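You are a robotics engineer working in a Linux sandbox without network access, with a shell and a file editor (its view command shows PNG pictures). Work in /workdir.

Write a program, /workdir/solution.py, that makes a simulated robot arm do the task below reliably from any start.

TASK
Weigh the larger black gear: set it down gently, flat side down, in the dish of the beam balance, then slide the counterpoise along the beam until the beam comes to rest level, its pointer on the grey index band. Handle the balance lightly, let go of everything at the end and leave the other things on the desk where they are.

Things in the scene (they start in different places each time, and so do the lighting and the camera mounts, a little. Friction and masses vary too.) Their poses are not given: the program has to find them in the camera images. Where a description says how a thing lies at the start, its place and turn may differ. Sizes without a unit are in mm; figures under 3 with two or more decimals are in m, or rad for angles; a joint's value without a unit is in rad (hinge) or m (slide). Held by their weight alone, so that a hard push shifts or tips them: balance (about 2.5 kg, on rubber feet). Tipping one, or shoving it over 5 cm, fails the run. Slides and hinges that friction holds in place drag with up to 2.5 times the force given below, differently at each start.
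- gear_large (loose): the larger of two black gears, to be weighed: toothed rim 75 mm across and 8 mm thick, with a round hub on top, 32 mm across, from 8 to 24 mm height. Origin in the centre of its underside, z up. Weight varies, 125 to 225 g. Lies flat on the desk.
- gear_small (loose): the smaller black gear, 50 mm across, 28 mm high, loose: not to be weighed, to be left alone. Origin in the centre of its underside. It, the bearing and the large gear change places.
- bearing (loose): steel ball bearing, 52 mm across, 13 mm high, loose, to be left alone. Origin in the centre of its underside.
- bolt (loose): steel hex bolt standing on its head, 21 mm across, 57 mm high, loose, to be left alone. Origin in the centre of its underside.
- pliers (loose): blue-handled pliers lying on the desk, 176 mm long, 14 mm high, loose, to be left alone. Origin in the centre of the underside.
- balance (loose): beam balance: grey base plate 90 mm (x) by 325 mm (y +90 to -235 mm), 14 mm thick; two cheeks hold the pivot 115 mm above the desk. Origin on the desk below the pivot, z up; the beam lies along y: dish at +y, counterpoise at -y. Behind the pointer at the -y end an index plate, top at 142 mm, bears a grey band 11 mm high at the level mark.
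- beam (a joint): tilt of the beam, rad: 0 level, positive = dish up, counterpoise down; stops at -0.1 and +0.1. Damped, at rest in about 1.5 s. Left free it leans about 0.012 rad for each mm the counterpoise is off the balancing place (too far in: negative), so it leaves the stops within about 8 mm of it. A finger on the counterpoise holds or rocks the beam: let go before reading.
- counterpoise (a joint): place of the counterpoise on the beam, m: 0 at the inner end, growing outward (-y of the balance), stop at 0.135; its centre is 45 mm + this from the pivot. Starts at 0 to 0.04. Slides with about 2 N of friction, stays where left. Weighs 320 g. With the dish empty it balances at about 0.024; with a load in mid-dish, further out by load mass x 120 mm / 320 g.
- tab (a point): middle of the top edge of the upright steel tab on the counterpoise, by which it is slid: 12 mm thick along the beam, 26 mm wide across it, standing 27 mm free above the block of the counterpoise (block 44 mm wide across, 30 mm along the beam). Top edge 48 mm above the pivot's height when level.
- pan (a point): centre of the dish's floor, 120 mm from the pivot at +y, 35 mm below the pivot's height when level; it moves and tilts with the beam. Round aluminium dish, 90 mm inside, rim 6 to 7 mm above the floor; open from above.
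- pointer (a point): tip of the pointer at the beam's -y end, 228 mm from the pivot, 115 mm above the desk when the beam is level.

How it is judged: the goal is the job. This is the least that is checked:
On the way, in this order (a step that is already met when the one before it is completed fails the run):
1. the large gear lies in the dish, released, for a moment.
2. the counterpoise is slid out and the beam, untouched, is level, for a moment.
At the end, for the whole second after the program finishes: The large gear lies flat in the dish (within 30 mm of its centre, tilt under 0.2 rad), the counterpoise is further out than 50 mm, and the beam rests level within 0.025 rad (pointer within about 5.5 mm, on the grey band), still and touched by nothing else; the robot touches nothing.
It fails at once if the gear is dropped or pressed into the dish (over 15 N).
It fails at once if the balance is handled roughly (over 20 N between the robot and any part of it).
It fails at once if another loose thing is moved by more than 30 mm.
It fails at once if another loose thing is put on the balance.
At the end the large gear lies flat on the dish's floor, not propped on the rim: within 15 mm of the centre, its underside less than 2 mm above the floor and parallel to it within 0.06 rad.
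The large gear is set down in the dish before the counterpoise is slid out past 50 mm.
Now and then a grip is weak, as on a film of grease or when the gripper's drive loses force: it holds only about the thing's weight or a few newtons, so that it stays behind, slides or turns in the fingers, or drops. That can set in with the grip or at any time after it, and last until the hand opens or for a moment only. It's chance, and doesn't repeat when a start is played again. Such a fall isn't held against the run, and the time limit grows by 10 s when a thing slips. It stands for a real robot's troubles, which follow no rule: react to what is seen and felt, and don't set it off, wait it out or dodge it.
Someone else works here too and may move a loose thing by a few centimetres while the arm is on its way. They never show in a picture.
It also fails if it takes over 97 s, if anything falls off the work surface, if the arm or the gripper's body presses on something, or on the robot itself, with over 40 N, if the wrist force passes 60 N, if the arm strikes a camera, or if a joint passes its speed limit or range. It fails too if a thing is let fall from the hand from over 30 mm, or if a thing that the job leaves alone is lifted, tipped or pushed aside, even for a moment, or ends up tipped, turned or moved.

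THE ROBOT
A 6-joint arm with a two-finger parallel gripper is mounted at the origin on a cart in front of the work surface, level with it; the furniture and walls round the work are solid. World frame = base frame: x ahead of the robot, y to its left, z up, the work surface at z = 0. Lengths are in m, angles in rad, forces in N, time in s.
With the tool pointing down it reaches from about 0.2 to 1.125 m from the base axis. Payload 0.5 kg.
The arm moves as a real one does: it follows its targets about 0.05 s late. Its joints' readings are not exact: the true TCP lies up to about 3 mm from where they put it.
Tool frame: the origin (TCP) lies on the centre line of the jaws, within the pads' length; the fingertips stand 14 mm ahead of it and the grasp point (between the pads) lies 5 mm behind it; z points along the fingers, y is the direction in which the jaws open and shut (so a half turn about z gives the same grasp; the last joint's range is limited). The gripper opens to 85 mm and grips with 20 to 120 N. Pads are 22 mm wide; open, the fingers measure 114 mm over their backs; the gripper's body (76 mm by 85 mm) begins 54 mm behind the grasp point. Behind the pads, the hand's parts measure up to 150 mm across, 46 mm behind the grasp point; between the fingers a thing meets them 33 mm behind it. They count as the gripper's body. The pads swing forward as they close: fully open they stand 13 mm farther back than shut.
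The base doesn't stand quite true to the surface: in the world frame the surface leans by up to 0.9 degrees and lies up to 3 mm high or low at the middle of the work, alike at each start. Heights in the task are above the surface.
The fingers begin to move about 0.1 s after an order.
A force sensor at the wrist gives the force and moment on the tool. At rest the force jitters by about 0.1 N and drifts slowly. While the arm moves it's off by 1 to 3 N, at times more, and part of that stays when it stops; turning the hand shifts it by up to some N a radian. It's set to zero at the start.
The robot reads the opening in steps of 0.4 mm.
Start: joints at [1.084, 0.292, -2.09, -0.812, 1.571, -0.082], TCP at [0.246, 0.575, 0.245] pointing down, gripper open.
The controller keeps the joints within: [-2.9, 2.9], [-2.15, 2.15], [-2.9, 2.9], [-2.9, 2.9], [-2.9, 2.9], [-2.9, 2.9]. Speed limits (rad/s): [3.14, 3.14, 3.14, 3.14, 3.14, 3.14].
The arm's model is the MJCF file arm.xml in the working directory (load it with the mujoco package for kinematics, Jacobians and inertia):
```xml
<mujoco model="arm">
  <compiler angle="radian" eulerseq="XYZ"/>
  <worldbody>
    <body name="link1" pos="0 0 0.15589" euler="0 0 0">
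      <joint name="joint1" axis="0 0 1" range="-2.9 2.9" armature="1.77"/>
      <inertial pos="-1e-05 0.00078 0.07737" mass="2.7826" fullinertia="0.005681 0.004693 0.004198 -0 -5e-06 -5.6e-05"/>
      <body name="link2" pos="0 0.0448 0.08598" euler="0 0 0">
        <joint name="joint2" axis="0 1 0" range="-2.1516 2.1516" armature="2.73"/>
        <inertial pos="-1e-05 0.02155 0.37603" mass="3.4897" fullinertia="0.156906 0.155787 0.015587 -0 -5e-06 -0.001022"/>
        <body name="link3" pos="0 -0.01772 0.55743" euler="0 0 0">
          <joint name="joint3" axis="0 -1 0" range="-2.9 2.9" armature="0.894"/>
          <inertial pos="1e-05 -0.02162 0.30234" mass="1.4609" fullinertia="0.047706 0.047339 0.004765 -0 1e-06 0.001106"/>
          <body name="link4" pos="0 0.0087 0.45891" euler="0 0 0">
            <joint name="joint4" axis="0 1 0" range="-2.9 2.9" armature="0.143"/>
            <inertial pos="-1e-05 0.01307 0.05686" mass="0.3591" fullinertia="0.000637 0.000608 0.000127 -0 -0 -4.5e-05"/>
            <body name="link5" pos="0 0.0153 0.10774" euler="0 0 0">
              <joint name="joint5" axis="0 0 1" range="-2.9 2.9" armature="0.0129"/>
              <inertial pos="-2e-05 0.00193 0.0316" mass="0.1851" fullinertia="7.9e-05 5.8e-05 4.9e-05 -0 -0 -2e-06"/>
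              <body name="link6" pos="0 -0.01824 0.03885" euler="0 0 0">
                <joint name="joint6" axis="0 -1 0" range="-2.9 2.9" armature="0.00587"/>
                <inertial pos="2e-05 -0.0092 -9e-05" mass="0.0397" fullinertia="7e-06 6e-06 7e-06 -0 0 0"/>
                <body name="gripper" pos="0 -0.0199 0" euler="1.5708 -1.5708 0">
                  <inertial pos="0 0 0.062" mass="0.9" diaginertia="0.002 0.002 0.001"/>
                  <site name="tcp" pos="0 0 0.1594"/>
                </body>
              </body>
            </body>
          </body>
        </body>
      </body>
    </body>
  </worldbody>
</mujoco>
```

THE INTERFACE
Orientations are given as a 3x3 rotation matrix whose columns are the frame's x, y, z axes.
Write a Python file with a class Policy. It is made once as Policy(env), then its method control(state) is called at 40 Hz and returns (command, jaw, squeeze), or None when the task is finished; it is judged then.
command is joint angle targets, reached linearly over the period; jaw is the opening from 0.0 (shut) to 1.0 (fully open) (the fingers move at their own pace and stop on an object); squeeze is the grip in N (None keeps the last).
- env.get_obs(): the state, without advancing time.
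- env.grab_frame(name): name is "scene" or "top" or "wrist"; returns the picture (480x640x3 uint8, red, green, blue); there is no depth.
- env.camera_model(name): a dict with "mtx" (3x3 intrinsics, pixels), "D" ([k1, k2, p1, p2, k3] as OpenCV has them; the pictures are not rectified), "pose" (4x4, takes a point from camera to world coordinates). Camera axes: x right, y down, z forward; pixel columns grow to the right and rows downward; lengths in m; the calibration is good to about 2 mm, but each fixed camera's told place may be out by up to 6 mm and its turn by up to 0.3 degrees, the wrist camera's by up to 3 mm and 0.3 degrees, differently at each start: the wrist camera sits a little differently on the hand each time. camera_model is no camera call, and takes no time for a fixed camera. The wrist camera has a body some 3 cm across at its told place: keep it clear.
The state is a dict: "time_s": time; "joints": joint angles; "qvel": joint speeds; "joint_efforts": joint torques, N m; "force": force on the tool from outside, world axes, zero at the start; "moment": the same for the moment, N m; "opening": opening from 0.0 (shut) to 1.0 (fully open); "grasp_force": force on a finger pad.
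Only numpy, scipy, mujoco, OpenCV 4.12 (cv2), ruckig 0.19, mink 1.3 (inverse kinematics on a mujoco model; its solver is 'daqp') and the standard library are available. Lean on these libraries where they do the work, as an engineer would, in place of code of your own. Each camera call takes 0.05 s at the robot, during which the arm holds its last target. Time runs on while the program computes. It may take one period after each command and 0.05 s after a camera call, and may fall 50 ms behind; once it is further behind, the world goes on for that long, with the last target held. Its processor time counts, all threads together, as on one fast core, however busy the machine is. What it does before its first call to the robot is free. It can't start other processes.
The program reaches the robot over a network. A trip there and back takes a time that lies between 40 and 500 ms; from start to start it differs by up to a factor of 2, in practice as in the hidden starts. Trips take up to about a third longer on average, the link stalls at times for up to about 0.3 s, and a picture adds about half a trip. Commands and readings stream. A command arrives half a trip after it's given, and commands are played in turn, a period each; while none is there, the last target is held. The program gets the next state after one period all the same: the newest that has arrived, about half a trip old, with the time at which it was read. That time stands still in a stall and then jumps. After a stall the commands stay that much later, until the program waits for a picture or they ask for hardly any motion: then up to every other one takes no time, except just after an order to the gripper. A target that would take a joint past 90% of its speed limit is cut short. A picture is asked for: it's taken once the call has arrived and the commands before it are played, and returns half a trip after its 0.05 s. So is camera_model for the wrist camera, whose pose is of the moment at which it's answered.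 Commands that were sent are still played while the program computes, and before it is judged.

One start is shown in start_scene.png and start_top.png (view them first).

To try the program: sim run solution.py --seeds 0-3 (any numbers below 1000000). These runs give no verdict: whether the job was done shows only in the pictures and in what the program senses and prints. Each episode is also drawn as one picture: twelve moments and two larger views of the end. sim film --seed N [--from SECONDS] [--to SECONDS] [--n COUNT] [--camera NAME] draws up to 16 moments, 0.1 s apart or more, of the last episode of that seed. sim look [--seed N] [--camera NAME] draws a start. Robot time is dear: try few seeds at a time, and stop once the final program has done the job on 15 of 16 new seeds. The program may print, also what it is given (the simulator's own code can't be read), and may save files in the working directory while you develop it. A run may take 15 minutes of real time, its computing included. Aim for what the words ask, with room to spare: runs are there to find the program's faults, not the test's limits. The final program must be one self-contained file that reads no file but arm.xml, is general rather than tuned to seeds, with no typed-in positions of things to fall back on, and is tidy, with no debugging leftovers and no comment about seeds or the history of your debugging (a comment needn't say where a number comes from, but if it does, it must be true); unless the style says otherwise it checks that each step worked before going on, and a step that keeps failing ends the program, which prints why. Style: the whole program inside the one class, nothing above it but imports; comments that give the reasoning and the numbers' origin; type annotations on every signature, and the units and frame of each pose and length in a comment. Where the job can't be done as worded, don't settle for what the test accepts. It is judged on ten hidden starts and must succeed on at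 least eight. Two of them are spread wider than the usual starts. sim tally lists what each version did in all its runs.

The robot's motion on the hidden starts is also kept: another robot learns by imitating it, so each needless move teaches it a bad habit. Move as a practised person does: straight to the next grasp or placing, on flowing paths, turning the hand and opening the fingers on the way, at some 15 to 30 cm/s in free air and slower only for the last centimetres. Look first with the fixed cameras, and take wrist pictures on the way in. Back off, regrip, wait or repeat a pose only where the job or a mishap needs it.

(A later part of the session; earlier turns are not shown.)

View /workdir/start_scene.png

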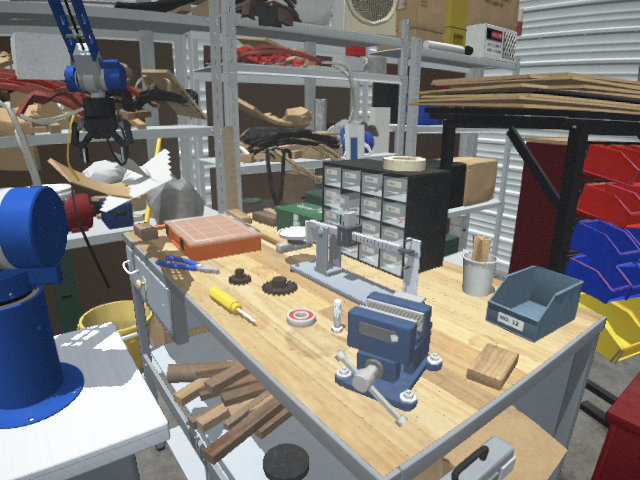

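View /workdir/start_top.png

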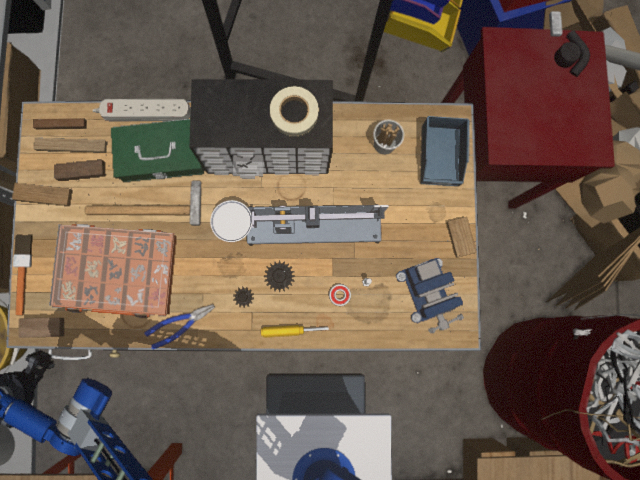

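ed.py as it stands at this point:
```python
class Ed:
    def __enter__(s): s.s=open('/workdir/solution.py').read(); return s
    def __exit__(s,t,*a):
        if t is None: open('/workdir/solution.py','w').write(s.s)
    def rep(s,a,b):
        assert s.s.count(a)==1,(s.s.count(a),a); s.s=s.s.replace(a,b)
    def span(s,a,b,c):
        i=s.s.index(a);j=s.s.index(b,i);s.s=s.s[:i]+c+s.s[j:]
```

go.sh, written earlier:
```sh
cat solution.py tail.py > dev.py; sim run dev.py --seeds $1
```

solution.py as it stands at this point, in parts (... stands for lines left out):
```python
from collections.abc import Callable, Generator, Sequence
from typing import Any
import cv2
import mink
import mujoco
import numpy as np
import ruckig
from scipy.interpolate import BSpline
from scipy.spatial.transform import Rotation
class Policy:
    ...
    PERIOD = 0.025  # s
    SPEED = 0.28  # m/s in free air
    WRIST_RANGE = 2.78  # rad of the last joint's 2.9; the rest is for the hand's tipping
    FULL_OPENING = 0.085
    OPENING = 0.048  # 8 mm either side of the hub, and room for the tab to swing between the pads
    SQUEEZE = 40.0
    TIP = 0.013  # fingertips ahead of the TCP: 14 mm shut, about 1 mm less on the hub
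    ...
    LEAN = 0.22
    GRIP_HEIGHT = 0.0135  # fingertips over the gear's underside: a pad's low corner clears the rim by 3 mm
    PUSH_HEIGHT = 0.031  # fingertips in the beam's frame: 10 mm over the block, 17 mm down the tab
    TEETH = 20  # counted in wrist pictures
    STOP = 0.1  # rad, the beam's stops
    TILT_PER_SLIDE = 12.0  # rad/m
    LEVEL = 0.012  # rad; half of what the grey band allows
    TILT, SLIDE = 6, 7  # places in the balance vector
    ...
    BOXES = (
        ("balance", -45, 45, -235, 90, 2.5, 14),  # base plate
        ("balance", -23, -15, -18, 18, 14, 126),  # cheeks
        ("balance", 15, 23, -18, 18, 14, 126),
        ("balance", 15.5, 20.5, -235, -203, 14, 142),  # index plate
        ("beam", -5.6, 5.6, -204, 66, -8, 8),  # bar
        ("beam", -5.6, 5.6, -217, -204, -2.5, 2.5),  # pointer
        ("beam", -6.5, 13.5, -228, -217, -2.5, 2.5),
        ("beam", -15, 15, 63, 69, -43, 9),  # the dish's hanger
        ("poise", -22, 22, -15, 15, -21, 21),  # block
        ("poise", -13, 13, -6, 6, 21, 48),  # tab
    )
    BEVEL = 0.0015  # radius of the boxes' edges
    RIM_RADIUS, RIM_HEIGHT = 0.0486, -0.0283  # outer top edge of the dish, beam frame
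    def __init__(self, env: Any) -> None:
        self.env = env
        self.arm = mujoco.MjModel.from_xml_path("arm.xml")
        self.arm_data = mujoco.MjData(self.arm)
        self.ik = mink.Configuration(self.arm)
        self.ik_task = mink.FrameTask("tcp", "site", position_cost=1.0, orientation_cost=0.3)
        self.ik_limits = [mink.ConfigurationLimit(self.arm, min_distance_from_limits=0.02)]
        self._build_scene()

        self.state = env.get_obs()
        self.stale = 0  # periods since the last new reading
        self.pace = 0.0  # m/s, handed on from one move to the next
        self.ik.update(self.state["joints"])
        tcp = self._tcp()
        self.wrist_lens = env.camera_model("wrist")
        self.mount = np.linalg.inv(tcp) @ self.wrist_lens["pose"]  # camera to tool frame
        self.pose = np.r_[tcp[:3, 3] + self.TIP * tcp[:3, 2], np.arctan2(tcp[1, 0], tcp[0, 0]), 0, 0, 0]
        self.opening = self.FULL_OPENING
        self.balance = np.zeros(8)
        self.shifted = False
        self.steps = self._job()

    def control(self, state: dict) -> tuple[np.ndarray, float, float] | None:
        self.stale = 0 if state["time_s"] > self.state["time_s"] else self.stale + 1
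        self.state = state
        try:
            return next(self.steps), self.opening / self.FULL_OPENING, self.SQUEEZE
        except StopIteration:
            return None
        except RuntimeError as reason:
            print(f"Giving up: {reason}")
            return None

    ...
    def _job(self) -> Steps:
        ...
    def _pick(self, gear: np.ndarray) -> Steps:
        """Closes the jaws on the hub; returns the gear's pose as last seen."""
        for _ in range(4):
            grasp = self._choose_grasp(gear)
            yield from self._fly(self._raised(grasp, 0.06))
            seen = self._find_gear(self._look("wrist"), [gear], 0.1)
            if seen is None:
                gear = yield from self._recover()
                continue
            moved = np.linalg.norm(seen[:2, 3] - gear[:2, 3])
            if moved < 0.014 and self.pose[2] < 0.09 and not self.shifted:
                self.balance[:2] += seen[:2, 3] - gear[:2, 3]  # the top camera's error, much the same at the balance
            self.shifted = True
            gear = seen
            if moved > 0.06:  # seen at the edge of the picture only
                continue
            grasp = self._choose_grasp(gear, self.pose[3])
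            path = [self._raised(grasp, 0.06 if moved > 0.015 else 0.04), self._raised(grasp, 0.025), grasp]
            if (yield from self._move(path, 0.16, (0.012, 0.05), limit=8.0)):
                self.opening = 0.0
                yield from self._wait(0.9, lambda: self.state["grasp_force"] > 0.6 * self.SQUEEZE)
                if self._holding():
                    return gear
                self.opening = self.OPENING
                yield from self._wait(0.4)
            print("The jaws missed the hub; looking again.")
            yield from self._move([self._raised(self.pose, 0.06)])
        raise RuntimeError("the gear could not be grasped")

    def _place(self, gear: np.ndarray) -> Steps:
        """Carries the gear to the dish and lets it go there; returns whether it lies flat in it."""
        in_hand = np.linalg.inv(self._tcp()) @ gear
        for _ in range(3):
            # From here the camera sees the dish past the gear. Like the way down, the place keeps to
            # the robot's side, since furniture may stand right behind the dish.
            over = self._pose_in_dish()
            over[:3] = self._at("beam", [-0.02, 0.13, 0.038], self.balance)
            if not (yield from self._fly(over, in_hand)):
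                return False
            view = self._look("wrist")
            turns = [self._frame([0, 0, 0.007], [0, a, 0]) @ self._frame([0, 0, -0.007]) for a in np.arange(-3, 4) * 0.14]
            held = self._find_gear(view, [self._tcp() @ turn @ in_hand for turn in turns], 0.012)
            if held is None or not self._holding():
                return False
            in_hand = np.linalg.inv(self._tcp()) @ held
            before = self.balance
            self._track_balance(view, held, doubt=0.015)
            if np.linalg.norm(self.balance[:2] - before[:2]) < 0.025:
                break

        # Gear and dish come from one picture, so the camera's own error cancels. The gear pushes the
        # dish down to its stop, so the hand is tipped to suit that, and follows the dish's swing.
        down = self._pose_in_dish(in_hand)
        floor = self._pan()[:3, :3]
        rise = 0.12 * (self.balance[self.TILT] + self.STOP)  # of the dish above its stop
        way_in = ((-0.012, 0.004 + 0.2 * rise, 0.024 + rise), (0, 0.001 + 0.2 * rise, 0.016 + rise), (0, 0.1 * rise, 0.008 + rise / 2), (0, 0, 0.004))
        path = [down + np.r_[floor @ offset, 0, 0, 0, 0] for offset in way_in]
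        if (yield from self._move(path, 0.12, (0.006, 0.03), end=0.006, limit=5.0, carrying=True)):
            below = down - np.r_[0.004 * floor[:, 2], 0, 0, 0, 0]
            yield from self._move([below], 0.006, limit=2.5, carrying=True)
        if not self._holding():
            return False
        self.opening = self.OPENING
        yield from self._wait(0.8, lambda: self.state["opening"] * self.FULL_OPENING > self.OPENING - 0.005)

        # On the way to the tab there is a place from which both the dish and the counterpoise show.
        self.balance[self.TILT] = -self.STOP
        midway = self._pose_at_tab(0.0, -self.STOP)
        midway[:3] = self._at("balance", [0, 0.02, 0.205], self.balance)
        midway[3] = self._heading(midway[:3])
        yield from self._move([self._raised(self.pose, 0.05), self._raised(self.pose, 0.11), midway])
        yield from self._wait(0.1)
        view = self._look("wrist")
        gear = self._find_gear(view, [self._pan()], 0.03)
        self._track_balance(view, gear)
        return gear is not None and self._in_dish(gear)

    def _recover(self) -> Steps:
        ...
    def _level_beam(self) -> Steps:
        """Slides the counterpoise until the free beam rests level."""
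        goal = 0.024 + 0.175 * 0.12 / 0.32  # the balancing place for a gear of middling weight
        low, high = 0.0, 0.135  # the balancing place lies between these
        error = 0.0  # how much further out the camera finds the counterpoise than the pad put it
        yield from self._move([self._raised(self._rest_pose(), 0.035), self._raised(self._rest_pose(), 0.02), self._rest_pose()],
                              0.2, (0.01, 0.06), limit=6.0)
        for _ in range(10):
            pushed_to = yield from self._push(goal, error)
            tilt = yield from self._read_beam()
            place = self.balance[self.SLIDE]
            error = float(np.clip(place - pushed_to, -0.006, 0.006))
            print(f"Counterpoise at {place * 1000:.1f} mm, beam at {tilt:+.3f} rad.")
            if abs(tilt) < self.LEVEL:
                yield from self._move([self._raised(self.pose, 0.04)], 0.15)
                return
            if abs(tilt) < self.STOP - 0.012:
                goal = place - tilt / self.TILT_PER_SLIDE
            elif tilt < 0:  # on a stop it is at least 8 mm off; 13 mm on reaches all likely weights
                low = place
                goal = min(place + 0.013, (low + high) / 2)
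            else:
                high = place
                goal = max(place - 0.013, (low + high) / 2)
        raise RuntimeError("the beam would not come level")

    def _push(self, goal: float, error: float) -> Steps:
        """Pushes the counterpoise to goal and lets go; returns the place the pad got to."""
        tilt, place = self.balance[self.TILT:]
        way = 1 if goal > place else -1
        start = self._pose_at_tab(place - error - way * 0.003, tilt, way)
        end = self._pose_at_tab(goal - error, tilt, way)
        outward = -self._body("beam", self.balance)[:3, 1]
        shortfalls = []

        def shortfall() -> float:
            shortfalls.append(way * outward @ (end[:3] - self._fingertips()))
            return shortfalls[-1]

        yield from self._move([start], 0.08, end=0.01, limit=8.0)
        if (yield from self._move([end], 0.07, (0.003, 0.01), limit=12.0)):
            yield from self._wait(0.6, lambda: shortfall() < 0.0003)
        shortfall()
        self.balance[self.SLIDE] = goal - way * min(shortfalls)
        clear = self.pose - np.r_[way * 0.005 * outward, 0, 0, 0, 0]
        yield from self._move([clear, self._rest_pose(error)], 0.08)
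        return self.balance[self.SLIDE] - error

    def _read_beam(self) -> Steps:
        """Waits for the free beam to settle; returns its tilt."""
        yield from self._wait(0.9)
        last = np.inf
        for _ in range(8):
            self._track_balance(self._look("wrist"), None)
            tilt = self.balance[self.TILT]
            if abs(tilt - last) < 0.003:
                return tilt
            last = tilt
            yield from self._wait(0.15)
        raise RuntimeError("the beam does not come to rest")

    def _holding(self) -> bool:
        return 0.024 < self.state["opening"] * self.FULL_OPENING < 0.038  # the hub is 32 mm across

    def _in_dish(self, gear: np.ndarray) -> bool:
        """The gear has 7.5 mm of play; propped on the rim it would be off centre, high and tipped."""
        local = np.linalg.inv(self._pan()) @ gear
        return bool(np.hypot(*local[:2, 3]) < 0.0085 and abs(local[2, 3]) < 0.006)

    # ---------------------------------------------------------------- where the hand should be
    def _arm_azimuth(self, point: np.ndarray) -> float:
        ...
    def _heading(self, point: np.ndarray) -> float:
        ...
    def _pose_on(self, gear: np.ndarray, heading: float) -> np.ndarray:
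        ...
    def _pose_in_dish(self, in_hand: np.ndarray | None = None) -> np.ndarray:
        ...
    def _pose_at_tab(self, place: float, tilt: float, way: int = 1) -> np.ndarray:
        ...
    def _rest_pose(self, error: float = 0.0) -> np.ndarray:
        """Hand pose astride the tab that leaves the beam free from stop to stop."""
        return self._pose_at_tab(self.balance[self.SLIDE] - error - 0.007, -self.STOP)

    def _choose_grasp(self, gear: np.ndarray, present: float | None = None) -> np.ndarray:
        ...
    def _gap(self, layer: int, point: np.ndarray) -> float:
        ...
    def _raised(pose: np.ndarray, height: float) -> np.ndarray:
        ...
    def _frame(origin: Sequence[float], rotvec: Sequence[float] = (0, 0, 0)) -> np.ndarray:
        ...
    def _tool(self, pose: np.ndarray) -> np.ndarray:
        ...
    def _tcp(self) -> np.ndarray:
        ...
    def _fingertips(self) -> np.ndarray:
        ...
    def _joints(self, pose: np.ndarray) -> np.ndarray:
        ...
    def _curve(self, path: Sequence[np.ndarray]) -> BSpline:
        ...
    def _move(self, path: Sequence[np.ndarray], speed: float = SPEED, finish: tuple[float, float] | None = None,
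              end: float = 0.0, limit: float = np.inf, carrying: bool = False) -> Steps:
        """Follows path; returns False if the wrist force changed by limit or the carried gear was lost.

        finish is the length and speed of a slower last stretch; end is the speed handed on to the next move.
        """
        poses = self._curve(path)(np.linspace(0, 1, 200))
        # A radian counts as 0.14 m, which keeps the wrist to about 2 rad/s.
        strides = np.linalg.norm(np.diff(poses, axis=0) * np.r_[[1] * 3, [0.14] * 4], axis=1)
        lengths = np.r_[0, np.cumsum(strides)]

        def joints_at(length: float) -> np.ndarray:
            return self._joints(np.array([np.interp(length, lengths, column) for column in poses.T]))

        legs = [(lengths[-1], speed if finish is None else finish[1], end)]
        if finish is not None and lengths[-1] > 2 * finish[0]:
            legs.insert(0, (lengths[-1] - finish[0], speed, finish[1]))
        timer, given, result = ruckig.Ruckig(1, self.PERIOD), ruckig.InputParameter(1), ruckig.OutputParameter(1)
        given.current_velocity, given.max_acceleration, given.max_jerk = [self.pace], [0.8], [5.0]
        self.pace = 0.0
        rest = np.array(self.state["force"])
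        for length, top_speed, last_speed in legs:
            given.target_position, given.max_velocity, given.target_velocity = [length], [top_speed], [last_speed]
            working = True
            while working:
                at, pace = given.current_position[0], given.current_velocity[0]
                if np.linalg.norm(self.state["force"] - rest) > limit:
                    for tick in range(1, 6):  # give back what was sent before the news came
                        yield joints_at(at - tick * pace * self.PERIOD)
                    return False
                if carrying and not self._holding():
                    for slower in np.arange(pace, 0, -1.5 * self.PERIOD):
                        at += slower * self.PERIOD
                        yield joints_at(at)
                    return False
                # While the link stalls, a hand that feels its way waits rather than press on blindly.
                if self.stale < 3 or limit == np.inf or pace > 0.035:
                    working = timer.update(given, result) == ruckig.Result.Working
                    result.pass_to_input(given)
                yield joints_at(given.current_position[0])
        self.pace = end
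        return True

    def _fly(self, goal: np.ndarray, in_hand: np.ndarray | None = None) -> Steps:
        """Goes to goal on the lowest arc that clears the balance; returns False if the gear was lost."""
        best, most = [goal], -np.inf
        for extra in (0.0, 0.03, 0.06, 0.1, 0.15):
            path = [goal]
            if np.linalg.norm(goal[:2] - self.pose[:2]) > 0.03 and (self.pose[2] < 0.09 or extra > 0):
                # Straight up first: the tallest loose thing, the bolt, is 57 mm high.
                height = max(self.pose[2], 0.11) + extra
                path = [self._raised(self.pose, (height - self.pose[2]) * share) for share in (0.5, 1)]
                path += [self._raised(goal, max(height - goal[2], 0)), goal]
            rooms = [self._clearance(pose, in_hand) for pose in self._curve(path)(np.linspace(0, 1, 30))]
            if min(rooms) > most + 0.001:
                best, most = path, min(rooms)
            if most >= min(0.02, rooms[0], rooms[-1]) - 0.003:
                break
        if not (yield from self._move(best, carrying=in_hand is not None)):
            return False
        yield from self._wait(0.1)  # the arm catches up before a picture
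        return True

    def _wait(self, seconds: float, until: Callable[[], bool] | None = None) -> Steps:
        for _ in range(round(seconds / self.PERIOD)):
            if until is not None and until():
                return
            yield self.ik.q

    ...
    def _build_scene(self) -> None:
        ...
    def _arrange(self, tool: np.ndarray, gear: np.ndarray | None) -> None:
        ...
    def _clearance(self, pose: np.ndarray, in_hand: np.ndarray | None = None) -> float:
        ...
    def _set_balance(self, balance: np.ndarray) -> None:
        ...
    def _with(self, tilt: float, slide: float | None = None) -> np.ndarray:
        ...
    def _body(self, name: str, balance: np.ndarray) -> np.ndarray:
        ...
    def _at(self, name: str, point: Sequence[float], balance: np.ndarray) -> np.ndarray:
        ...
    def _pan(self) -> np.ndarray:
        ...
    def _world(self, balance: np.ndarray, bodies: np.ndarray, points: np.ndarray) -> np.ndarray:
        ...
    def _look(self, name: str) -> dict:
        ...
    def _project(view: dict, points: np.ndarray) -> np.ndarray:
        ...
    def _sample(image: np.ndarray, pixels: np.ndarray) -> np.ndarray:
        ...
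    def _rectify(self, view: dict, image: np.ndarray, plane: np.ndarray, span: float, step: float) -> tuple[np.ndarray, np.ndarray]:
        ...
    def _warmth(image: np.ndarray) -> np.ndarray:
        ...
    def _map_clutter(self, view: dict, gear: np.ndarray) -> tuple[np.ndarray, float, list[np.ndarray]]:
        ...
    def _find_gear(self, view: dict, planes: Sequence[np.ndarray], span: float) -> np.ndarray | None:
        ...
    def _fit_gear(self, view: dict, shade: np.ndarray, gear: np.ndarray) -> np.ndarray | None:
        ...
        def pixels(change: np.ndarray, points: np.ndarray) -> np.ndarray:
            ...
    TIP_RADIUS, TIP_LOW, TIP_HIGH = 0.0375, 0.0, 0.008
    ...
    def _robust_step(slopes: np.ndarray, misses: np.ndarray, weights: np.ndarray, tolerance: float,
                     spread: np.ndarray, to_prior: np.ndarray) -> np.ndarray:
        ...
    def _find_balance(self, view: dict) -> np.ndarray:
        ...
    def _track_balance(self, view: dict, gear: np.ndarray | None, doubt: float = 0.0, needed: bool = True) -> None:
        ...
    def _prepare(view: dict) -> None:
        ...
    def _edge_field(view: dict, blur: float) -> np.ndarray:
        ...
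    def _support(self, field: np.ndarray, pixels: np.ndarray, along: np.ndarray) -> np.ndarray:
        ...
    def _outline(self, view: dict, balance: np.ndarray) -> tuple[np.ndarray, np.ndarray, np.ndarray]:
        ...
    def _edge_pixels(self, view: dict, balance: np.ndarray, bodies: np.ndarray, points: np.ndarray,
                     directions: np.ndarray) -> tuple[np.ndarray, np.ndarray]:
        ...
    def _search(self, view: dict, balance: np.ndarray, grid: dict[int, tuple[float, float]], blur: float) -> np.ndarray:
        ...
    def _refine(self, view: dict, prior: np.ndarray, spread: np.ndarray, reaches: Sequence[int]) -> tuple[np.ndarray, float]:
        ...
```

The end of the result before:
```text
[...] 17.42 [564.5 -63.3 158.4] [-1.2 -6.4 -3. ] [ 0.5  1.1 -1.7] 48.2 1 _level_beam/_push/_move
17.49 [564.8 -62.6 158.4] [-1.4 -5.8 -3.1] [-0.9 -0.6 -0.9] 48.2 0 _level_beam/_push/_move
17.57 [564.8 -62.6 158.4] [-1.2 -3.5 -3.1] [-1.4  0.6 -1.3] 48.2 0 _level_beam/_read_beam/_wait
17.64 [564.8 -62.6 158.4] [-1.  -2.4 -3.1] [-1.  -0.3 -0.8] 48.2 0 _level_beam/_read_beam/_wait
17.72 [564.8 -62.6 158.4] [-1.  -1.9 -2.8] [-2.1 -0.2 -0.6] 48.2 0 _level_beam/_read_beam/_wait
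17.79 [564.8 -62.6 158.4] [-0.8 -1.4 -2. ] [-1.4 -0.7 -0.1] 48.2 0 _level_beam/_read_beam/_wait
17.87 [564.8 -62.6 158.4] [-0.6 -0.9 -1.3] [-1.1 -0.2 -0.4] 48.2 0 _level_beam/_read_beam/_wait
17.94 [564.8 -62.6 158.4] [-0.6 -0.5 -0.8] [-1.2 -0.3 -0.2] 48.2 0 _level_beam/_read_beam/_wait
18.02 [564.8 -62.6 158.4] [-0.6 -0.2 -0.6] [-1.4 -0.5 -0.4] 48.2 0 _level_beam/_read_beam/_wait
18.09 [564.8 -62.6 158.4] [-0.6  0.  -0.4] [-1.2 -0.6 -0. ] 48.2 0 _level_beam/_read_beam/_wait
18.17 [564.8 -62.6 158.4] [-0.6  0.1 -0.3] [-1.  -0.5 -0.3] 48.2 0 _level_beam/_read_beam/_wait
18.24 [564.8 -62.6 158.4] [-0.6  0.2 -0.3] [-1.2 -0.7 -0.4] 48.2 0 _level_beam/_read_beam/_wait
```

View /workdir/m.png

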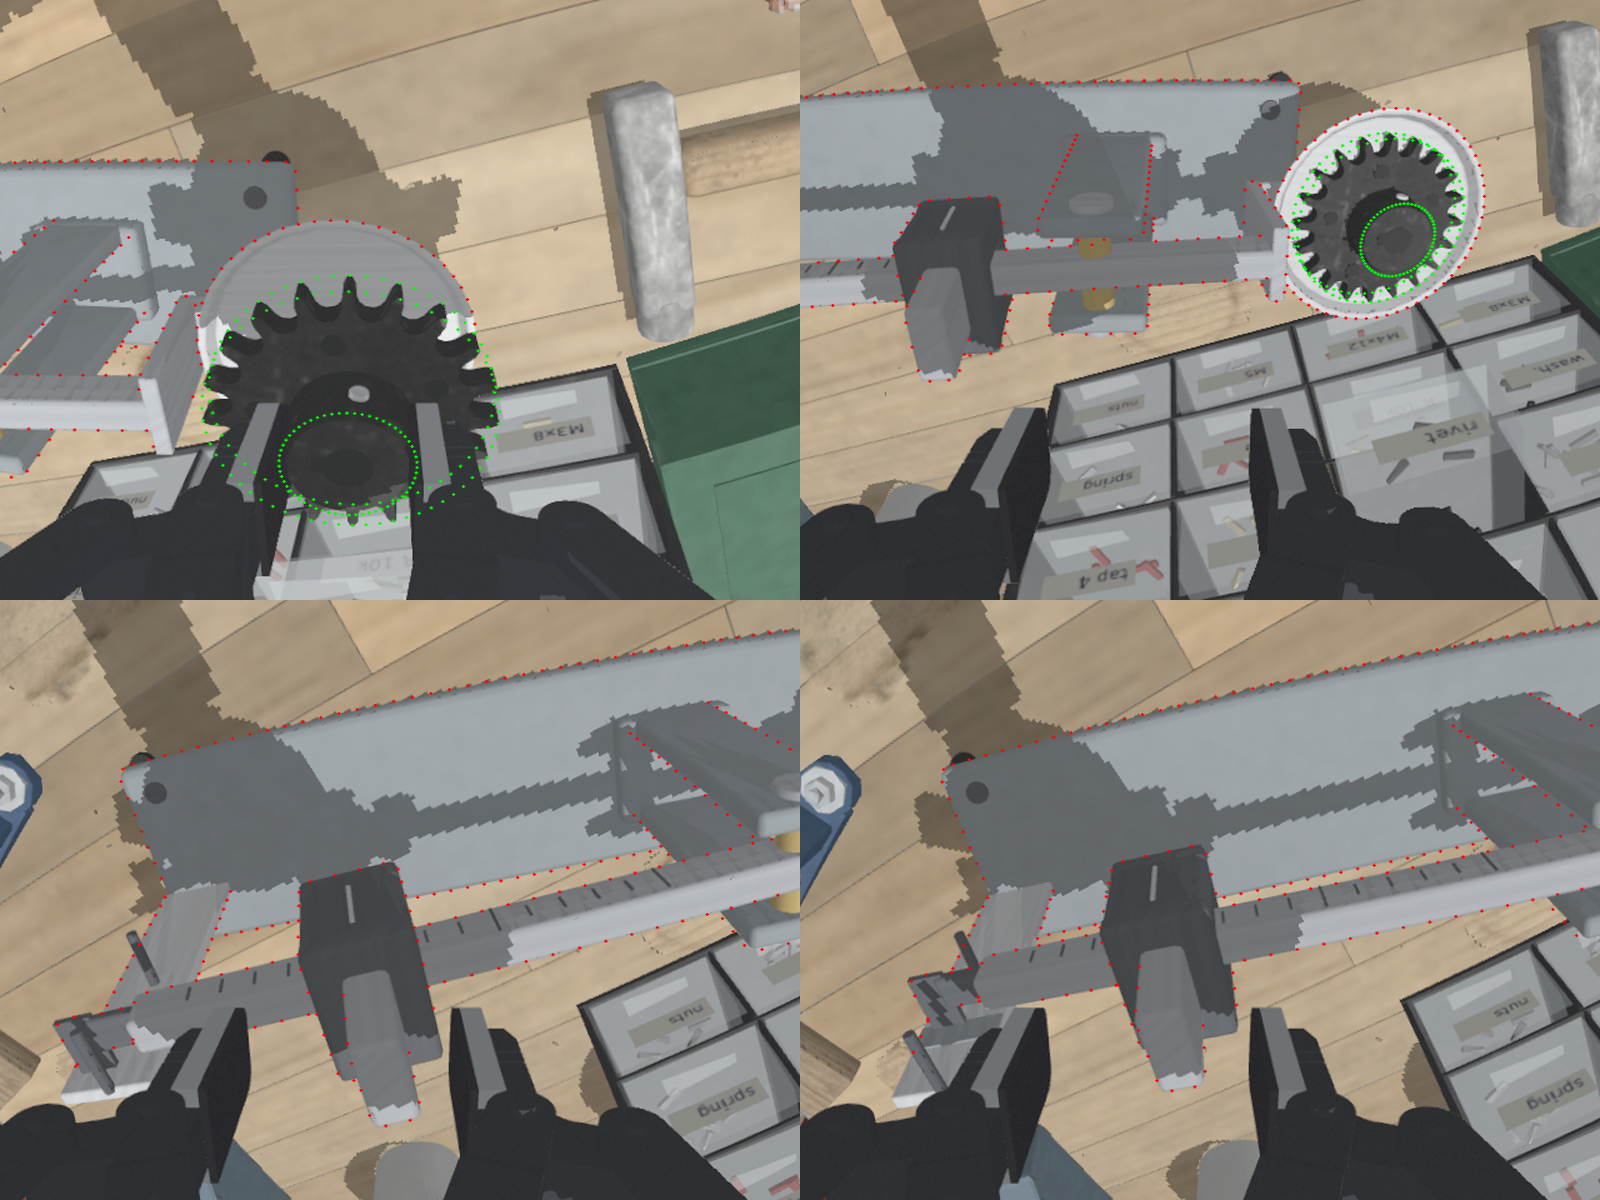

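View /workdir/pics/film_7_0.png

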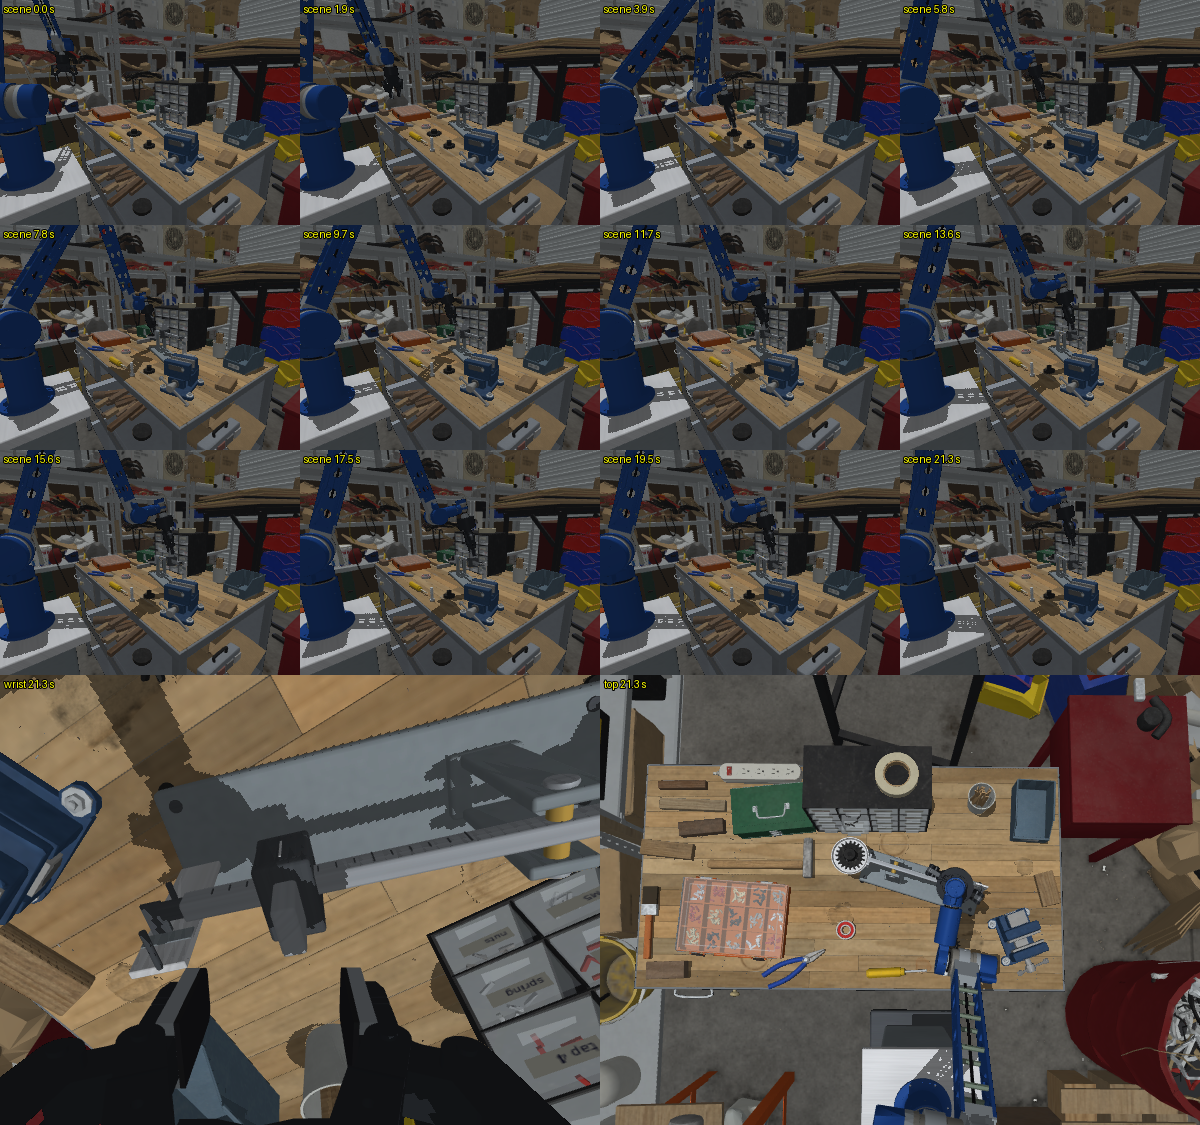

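```bash
cd /workdir; python3 - <<'E'
from ed import Ed
with Ed() as e:
    e.span("    def _push(","    def _read_beam",'''    def _push(self, goal: float, error: float) -> Steps:
        """Pushes the counterpoise to goal and lets go; returns the place the pad got to."""
        tilt, place = self.balance[self.TILT:]
        way = 1 if goal > place else -1
        ahead = np.r_[-way * self._body("beam", self.balance)[:3, 1], 0, 0, 0, 0]
        end = self._pose_at_tab(goal - error, tilt, way)
        least = np.inf

        def shortfall() -> float:
            nonlocal least
            least = min(least, ahead[:3] @ (end[:3] - self._fingertips()))
            return least

        # Friction in the joints leaves the hand up to 3 mm behind its target, so the last of the push
        # creeps on until the joints read the goal, less the 0.7 mm gone by when the news acts.
        start = self._pose_at_tab(place - error - way * 0.004, tilt, way)
        if (yield from self._move([start], 0.1, end=0.006, limit=8.0)):
            if abs(goal - place) < 0.002 or (yield from self._move([end - 0.002 * ahead], 0.08, end=0.006, limit=12.0)):
                yield from self._move([end + 0.006 * ahead], 0.006, limit=8.0, until=lambda: shortfall() < 0.0007)
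        self.balance[self.SLIDE] = goal - way * max(shortfall() - 0.0007, 0)
        yield from self._move([self.pose - 0.007 * ahead, self._rest_pose(error)], 0.1, until=lambda: shortfall() < -0.01)
        self.balance[self.SLIDE] = goal - way * least
        return self.balance[self.SLIDE] - error

''')
    e.rep('''end: float = 0.0, limit: float = np.inf, carrying: bool = False) -> Steps:''','''end: float = 0.0, limit: float = np.inf, until: Callable[[], bool] | None = None) -> Steps:''')
    e.rep("changed by limit or the carried gear was lost.","changed by limit, or until came true, first.")
    e.rep("if carrying and not self._holding():","if until is not None and until():")
    e.rep("limit=5.0, carrying=True","limit=5.0, until=self._dropped")
    e.rep("limit=2.5, carrying=True)","limit=2.5, until=self._dropped)")
    e.rep("carrying=in_hand is not None","until=None if in_hand is None else self._dropped")
    e.span("    def _holding","    def _in_dish",'''    def _dropped(self) -> bool:
        """Whether the jaws are not on the hub, on which they read about 28 mm as the pads give."""
        return not 0.023 < self.state["opening"] * self.FULL_OPENING < 0.036

''')
    e.s=e.s.replace("not self._holding()","self._dropped()").replace("self._holding()","not self._dropped()")
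    e.rep("error - 0.007, -self.STOP","error - 0.009, -self.STOP")
    e.rep("(0.006, 0.03), end=0.006","(0.006, 0.02), end=0.006")
    e.rep("(0, 0, 0.004))","(0, 0, 0.0045))")
    e.rep("0.004 * floor","0.005 * floor")
    e.rep('''        if (yield from self._move(path, 0.12''','''        self.heaves = []
        if (yield from self._move(path, 0.12''')
    e.rep('''        if self._dropped():
            return False
        self.opening = self.OPENING
        yield from self._wait(0.8, lambda: self.state["opening"] * self.FULL_OPENING > self.OPENING - 0.005)
''','''        if self._dropped():
            return False
        laden = np.median(self.heaves[-40:-8] or self.heaves)
        self.opening = self.OPENING
        yield from self._wait(0.8, lambda: self.state["opening"] * self.FULL_OPENING > self.OPENING - 0.005)
        released = len(self.heaves)
''')
    e.rep('''        yield from self._wait(0.1)
        view = self._look("wrist")
        gear = self._find_gear(view, [self._pan()], 0.03)''','''        # The sensor's error stays much the same while the hand creeps, so the step in its reading on
        # letting go is roughly the gear's weight.
        self.mass = float(np.clip((np.mean(self.heaves[released - 1:released + 6]) - laden) / 9.81, 0.135, 0.215))
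        print("mass", self.mass, 24 + self.mass * 375)
        yield from self._wait(0.1)
        view = self._look("wrist")
        gear = self._find_gear(view, [self._pan()], 0.03)''')
    e.rep("        self.state = state\n","        self.state = state\n        self.heaves.append(state[\"force\"][2])\n")
    e.rep("        self.shifted = False\n","        self.shifted = False\n        self.heaves = []  # upward wrist force, one reading a period\n        self.mass = 0.175  # kg, the gear's as far as known: at first the middle of its range\n")
    e.rep("goal = 0.024 + 0.175 * 0.12 / 0.32  # the balancing place for a gear of middling weight","goal = 0.024 + self.mass * 0.12 / 0.32")
E
sh go.sh 1-4
```

```text
seed 1: ran (18.33 s, 0.4 s of it while the program computed)
  peaks (forces smoothed over 0.04 s; joint_speed as a share of its limit): {'wrist_N': 10.89, 'joint_speed': 0.42}
  printed:
    [0.16] top [ 0.6055  0.127   0.      0.0001  0.0011 -0.0339 -0.0933  0.0197] 0.79
    [0.16] gear (array([0.4575, 0.0425, 0.    ]), array([0., 0.])) 0.182 0 0
    [0.16] grasp [ 0.4575  0.0425  0.0135  2.7614 -0.      0.      0.22  ] turn 1 room 0.03
    [3.54] gear (array([ 0.4599,  0.0317, -0.0002]), array([0.021 , 0.0182])) 0.294 [-0.0001  0.0002 -0.0002 -0.0182  0.021 ] 20
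    [3.54] grasp [ 0.4602  0.032   0.0133  2.738  -0.0182  0.021   0.22  ] turn 1 room 0.03
    [6.90] gear (array([0.593 , 0.2456, 0.1259]), array([0.0242, 0.0941])) 0.146 [ 0.0013 -0.0007 -0.0009  0.0127  0.0138] 11
    [6.90] bal [ 0.6089  0.1148  0.0012 -0.0211 -0.0018 -0.038  -0.0798  0.0197] 0.83
    mass 0.215 104.625
    [11.04] gear (array([0.6128, 0.2303, 0.066 ]), array([0.0066, 0.1221])) 0.165 [ 0.0007  0.0009 -0.0011 -0.0016  0.0045] 20
    [11.04] bal [ 0.6088  0.1133 -0.0023 -0.0221  0.0056 -0.0352 -0.098   0.0201] 0.78
    [11.04] in dish [-0.4598 -0.6578  2.6571] [-0.0025  0.0003]
    [15.64] bal [ 0.6083  0.1151 -0.0034 -0.0191  0.0062 -0.0383  0.0071  0.1065] 0.72
    [15.93] bal [ 0.608   0.1151 -0.0049 -0.0237  0.0171 -0.0369 -0.      0.108 ] 0.78
    [16.22] bal [ 0.6079  0.1151 -0.0055 -0.025   0.0188 -0.0373 -0.0004  0.1082] 0.79
    Counterpoise at 108.2 mm, beam at -0.000 rad.
    [16.87] saved d/r781.pkl
seed 2: ran (20.76 s, 0.44 s of it while the program computed)
  peaks (forces smoothed over 0.04 s; joint_speed as a share of its limit): {'wrist_N': 8.06, 'joint_speed': 0.36}; upsets: ['gear_large was moved 19 mm at 2.7 s']
  printed:
    [0.16] top [ 0.6334  0.0373  0.0001 -0.0008 -0.0001  0.0028 -0.0481  0.0196] 0.83
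    [0.16] gear (array([0.4725, 0.149 , 0.    ]), array([0., 0.])) 0.202 0 0
    [0.16] grasp [ 0.4725  0.149   0.0135 -2.5776 -0.      0.      0.22  ] turn -1 room 0.03
    [3.85] gear (array([ 0.4824,  0.1382, -0.003 ]), array([0.0146, 0.0226])) 0.356 [ 0.0014  0.0002 -0.003  -0.0226  0.0147] 20
    [3.85] grasp [ 0.4826  0.1386  0.0104 -2.5776 -0.0226  0.0146  0.22  ] turn -1 room 0.03
    [6.67] gear (array([0.6136, 0.1686, 0.1342]), array([0.0219, 0.0995])) 0.258 [ 0.0003  0.0005  0.0006 -0.0018  0.0223] 11
    [6.67] bal [ 0.627   0.0349 -0.0011 -0.0178  0.006   0.0006 -0.054   0.0196] 0.74
    mass 0.1772591227016629 90.4721710131236
    [10.54] gear (array([0.6286, 0.1516, 0.0661]), array([0.0207, 0.1118])) 0.282 [0.0007 0.0005 0.001  0.0057 0.0148] 18
    [10.54] bal [ 0.6272  0.0341 -0.0023 -0.0198  0.0102 -0.0007 -0.0956  0.0208] 0.78
    [10.54] in dish [ 0.5224 -0.0014  2.5901] [ 0.0104 -0.0077]
    [15.00] bal [ 0.6276  0.0352 -0.0026 -0.0122  0.014  -0.0034 -0.1032  0.09  ] 0.75
    [15.29] bal [ 0.6277  0.0351 -0.0026 -0.0118  0.0142 -0.0032 -0.1034  0.09  ] 0.75
    Counterpoise at 90.0 mm, beam at -0.103 rad.
    [17.93] bal [ 0.6276  0.0351 -0.0027 -0.0112  0.0151 -0.0022  0.003   0.1029] 0.78
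    [18.22] bal [ 0.6275  0.0351 -0.0027 -0.0111  0.0154 -0.0021 -0.0104  0.1029] 0.77
    [18.51] bal [ 0.6275  0.0351 -0.0026 -0.0112  0.0155 -0.002  -0.0117  0.1029] 0.77
    Counterpoise at 102.9 mm, beam at -0.012 rad.
    [19.16] saved d/r3274.pkl
seed 3: ran (20.82 s, 0.5 s of it while the program computed)
  peaks (forces smoothed over 0.04 s; joint_speed as a share of its limit): {'wrist_N': 7.33, 'joint_speed': 0.38}; upsets: ['gear_large was moved 25 mm at 1.9 s']
  printed:
    [0.18] top [ 0.6123  0.0699  0.0002 -0.0008  0.001   0.2656  0.0997  0.0382] 0.87
    [0.18] gear (array([0.4875, 0.2225, 0.    ]), array([0., 0.])) 0.166 0 0
    [0.18] grasp [ 0.4875  0.2225  0.0135 -2.4471 -0.      0.      0.22  ] turn -1 room 0.009
    [3.72] gear (array([ 0.4723,  0.2462, -0.0033]), array([0.0199, 0.0287])) 0.325 [ 0.0018  0.0017 -0.0033 -0.0287  0.0199] 20
    [3.72] grasp [ 0.4726  0.2465  0.0102 -2.3955 -0.0287  0.0199  0.22  ] turn -1 room 0.019
    [6.70] gear (array([0.5607, 0.1858, 0.1462]), array([0.0419, 0.0949])) 0.148 [ 0.0039  0.0025 -0.0059 -0.0089  0.0655] 11
    [6.70] bal [ 0.6098  0.0706  0.0015 -0.0207  0.0013  0.2573  0.0939  0.0382] 0.75
    mass 0.135 74.625
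    [10.91] gear (array([0.5824, 0.1836, 0.0664]), array([-0.0299,  0.1267])) 0.306 [ 0.0014  0.0017 -0.0011 -0.0109 -0.0032] 19
    [10.91] bal [ 0.6106  0.0706 -0.0007 -0.0234  0.0044  0.2583 -0.0987  0.0396] 0.75
    [10.91] in dish [ 0.9088 -0.9805  1.2865] [-0.0067  0.009 ]
    [15.05] bal [ 0.6095  0.0721 -0.0025 -0.0185  0.0111  0.2568 -0.0784  0.0757] 0.77
    [15.37] bal [ 0.6095  0.0721 -0.0025 -0.0181  0.0112  0.2569 -0.0801  0.0757] 0.77
    Counterpoise at 75.7 mm, beam at -0.080 rad.
    [18.06] bal [ 0.6095  0.0723 -0.0025 -0.0154  0.0113  0.258   0.0038  0.0819] 0.8
    [18.38] bal [ 0.6095  0.0721 -0.0025 -0.0158  0.0113  0.2578 -0.0023  0.0819] 0.81
    [18.68] bal [ 0.6095  0.0721 -0.0026 -0.0157  0.0113  0.2578 -0.0011  0.0819] 0.8
    Counterpoise at 81.9 mm, beam at -0.001 rad.
    [19.32] saved d/r5817.pkl
seed 4: ran (28.11 s, 0.35 s of it while the program computed)
  peaks (forces smoothed over 0.04 s; joint_speed as a share of its limit): {'wrist_N': 5.29, 'joint_speed': 0.38}
  printed:
    [0.19] top [ 0.594   0.025  -0.0006  0.0002  0.0003  0.0873  0.0994  0.0373] 0.8
    [0.19] gear (array([0.429 , 0.0485, 0.    ]), array([0., 0.])) 0.196 0 0
    [0.19] grasp [ 0.429   0.0485  0.0135 -2.6289 -0.      0.      0.22  ] turn -1 room 0.03
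    [4.22] gear (array([ 0.4298,  0.0432, -0.0049]), array([0.0262, 0.0178])) 0.328 [ 0.0028  0.0012 -0.0049 -0.0178  0.0262] 20
    [4.22] grasp [ 0.4301  0.0434  0.0086 -2.6289 -0.0178  0.0262  0.22  ] turn -1 room 0.03
    [7.21] gear (array([0.5659, 0.1425, 0.1514]), array([-0.0038,  0.105 ])) 0.18 [ 0.     -0.0007  0.0011 -0.0066  0.0018] 10
    [7.21] bal [ 0.5985  0.0202 -0.0017 -0.0208 -0.0011  0.0886  0.096   0.0373] 0.78
    mass 0.13624165037955918 75.0906188923347
    [11.38] gear (array([0.5888, 0.1363, 0.0636]), array([-0.0067,  0.1281])) 0.197 [ 0.0001  0.0003 -0.0006 -0.0077  0.004 ] 19
    [11.38] bal [ 0.5991  0.0198 -0.0041 -0.0225  0.0044  0.09   -0.0976  0.0385] 0.86
    [11.38] in dish [-0.1734 -0.6465  1.9995] [-0.0015  0.0065]
    [15.57] bal [ 0.5978  0.0213 -0.0054 -0.0151  0.0107  0.0881 -0.1047  0.0759] 0.78
    [15.89] bal [ 0.5978  0.0213 -0.0052 -0.0147  0.0105  0.0883 -0.1048  0.0758] 0.79
    Counterpoise at 75.8 mm, beam at -0.105 rad.
    [18.56] bal [ 0.5978  0.0215 -0.0054 -0.0153  0.0094  0.0869 -0.0939  0.0879] 0.74
    [18.87] bal [ 0.5978  0.0215 -0.0054 -0.0153  0.0095  0.0869 -0.0923  0.0879] 0.75
    Counterpoise at 87.9 mm, beam at -0.092 rad.
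    [21.57] bal [ 0.5976  0.0213 -0.0041 -0.0187  0.0037  0.0887  0.0782  0.102 ] 0.79
    [21.88] bal [ 0.5978  0.0212 -0.004  -0.0192  0.0031  0.0884  0.0825  0.102 ] 0.81
    [22.19] bal [ 0.5977  0.0212 -0.0041 -0.0191  0.0034  0.0885  0.0863  0.102 ] 0.8
    [22.50] bal [ 0.5977  0.0212 -0.0041 -0.0192  0.0033  0.0885  0.0863  0.102 ] 0.8
    Counterpoise at 102.0 mm, beam at +0.086 rad.
    [25.63] bal [ 0.5978  0.0214 -0.0055 -0.0152  0.0093  0.0874 -0.0107  0.0943] 0.77
    [25.96] bal [ 0.5978  0.0214 -0.0055 -0.0147  0.0099  0.0879 -0.0102  0.0942] 0.78
    Counterpoise at 94.2 mm, beam at -0.010 rad.
    [26.60] saved d/r2708.pkl
seed 1 drawn, picture: /workdir/pics/film_11_1.png
seed 2 drawn, picture: /workdir/pics/film_11_2.png
seed 3 drawn, picture: /workdir/pics/film_11_3.png
seed 4 drawn, picture: /workdir/pics/film_11_4.png
4 run
```

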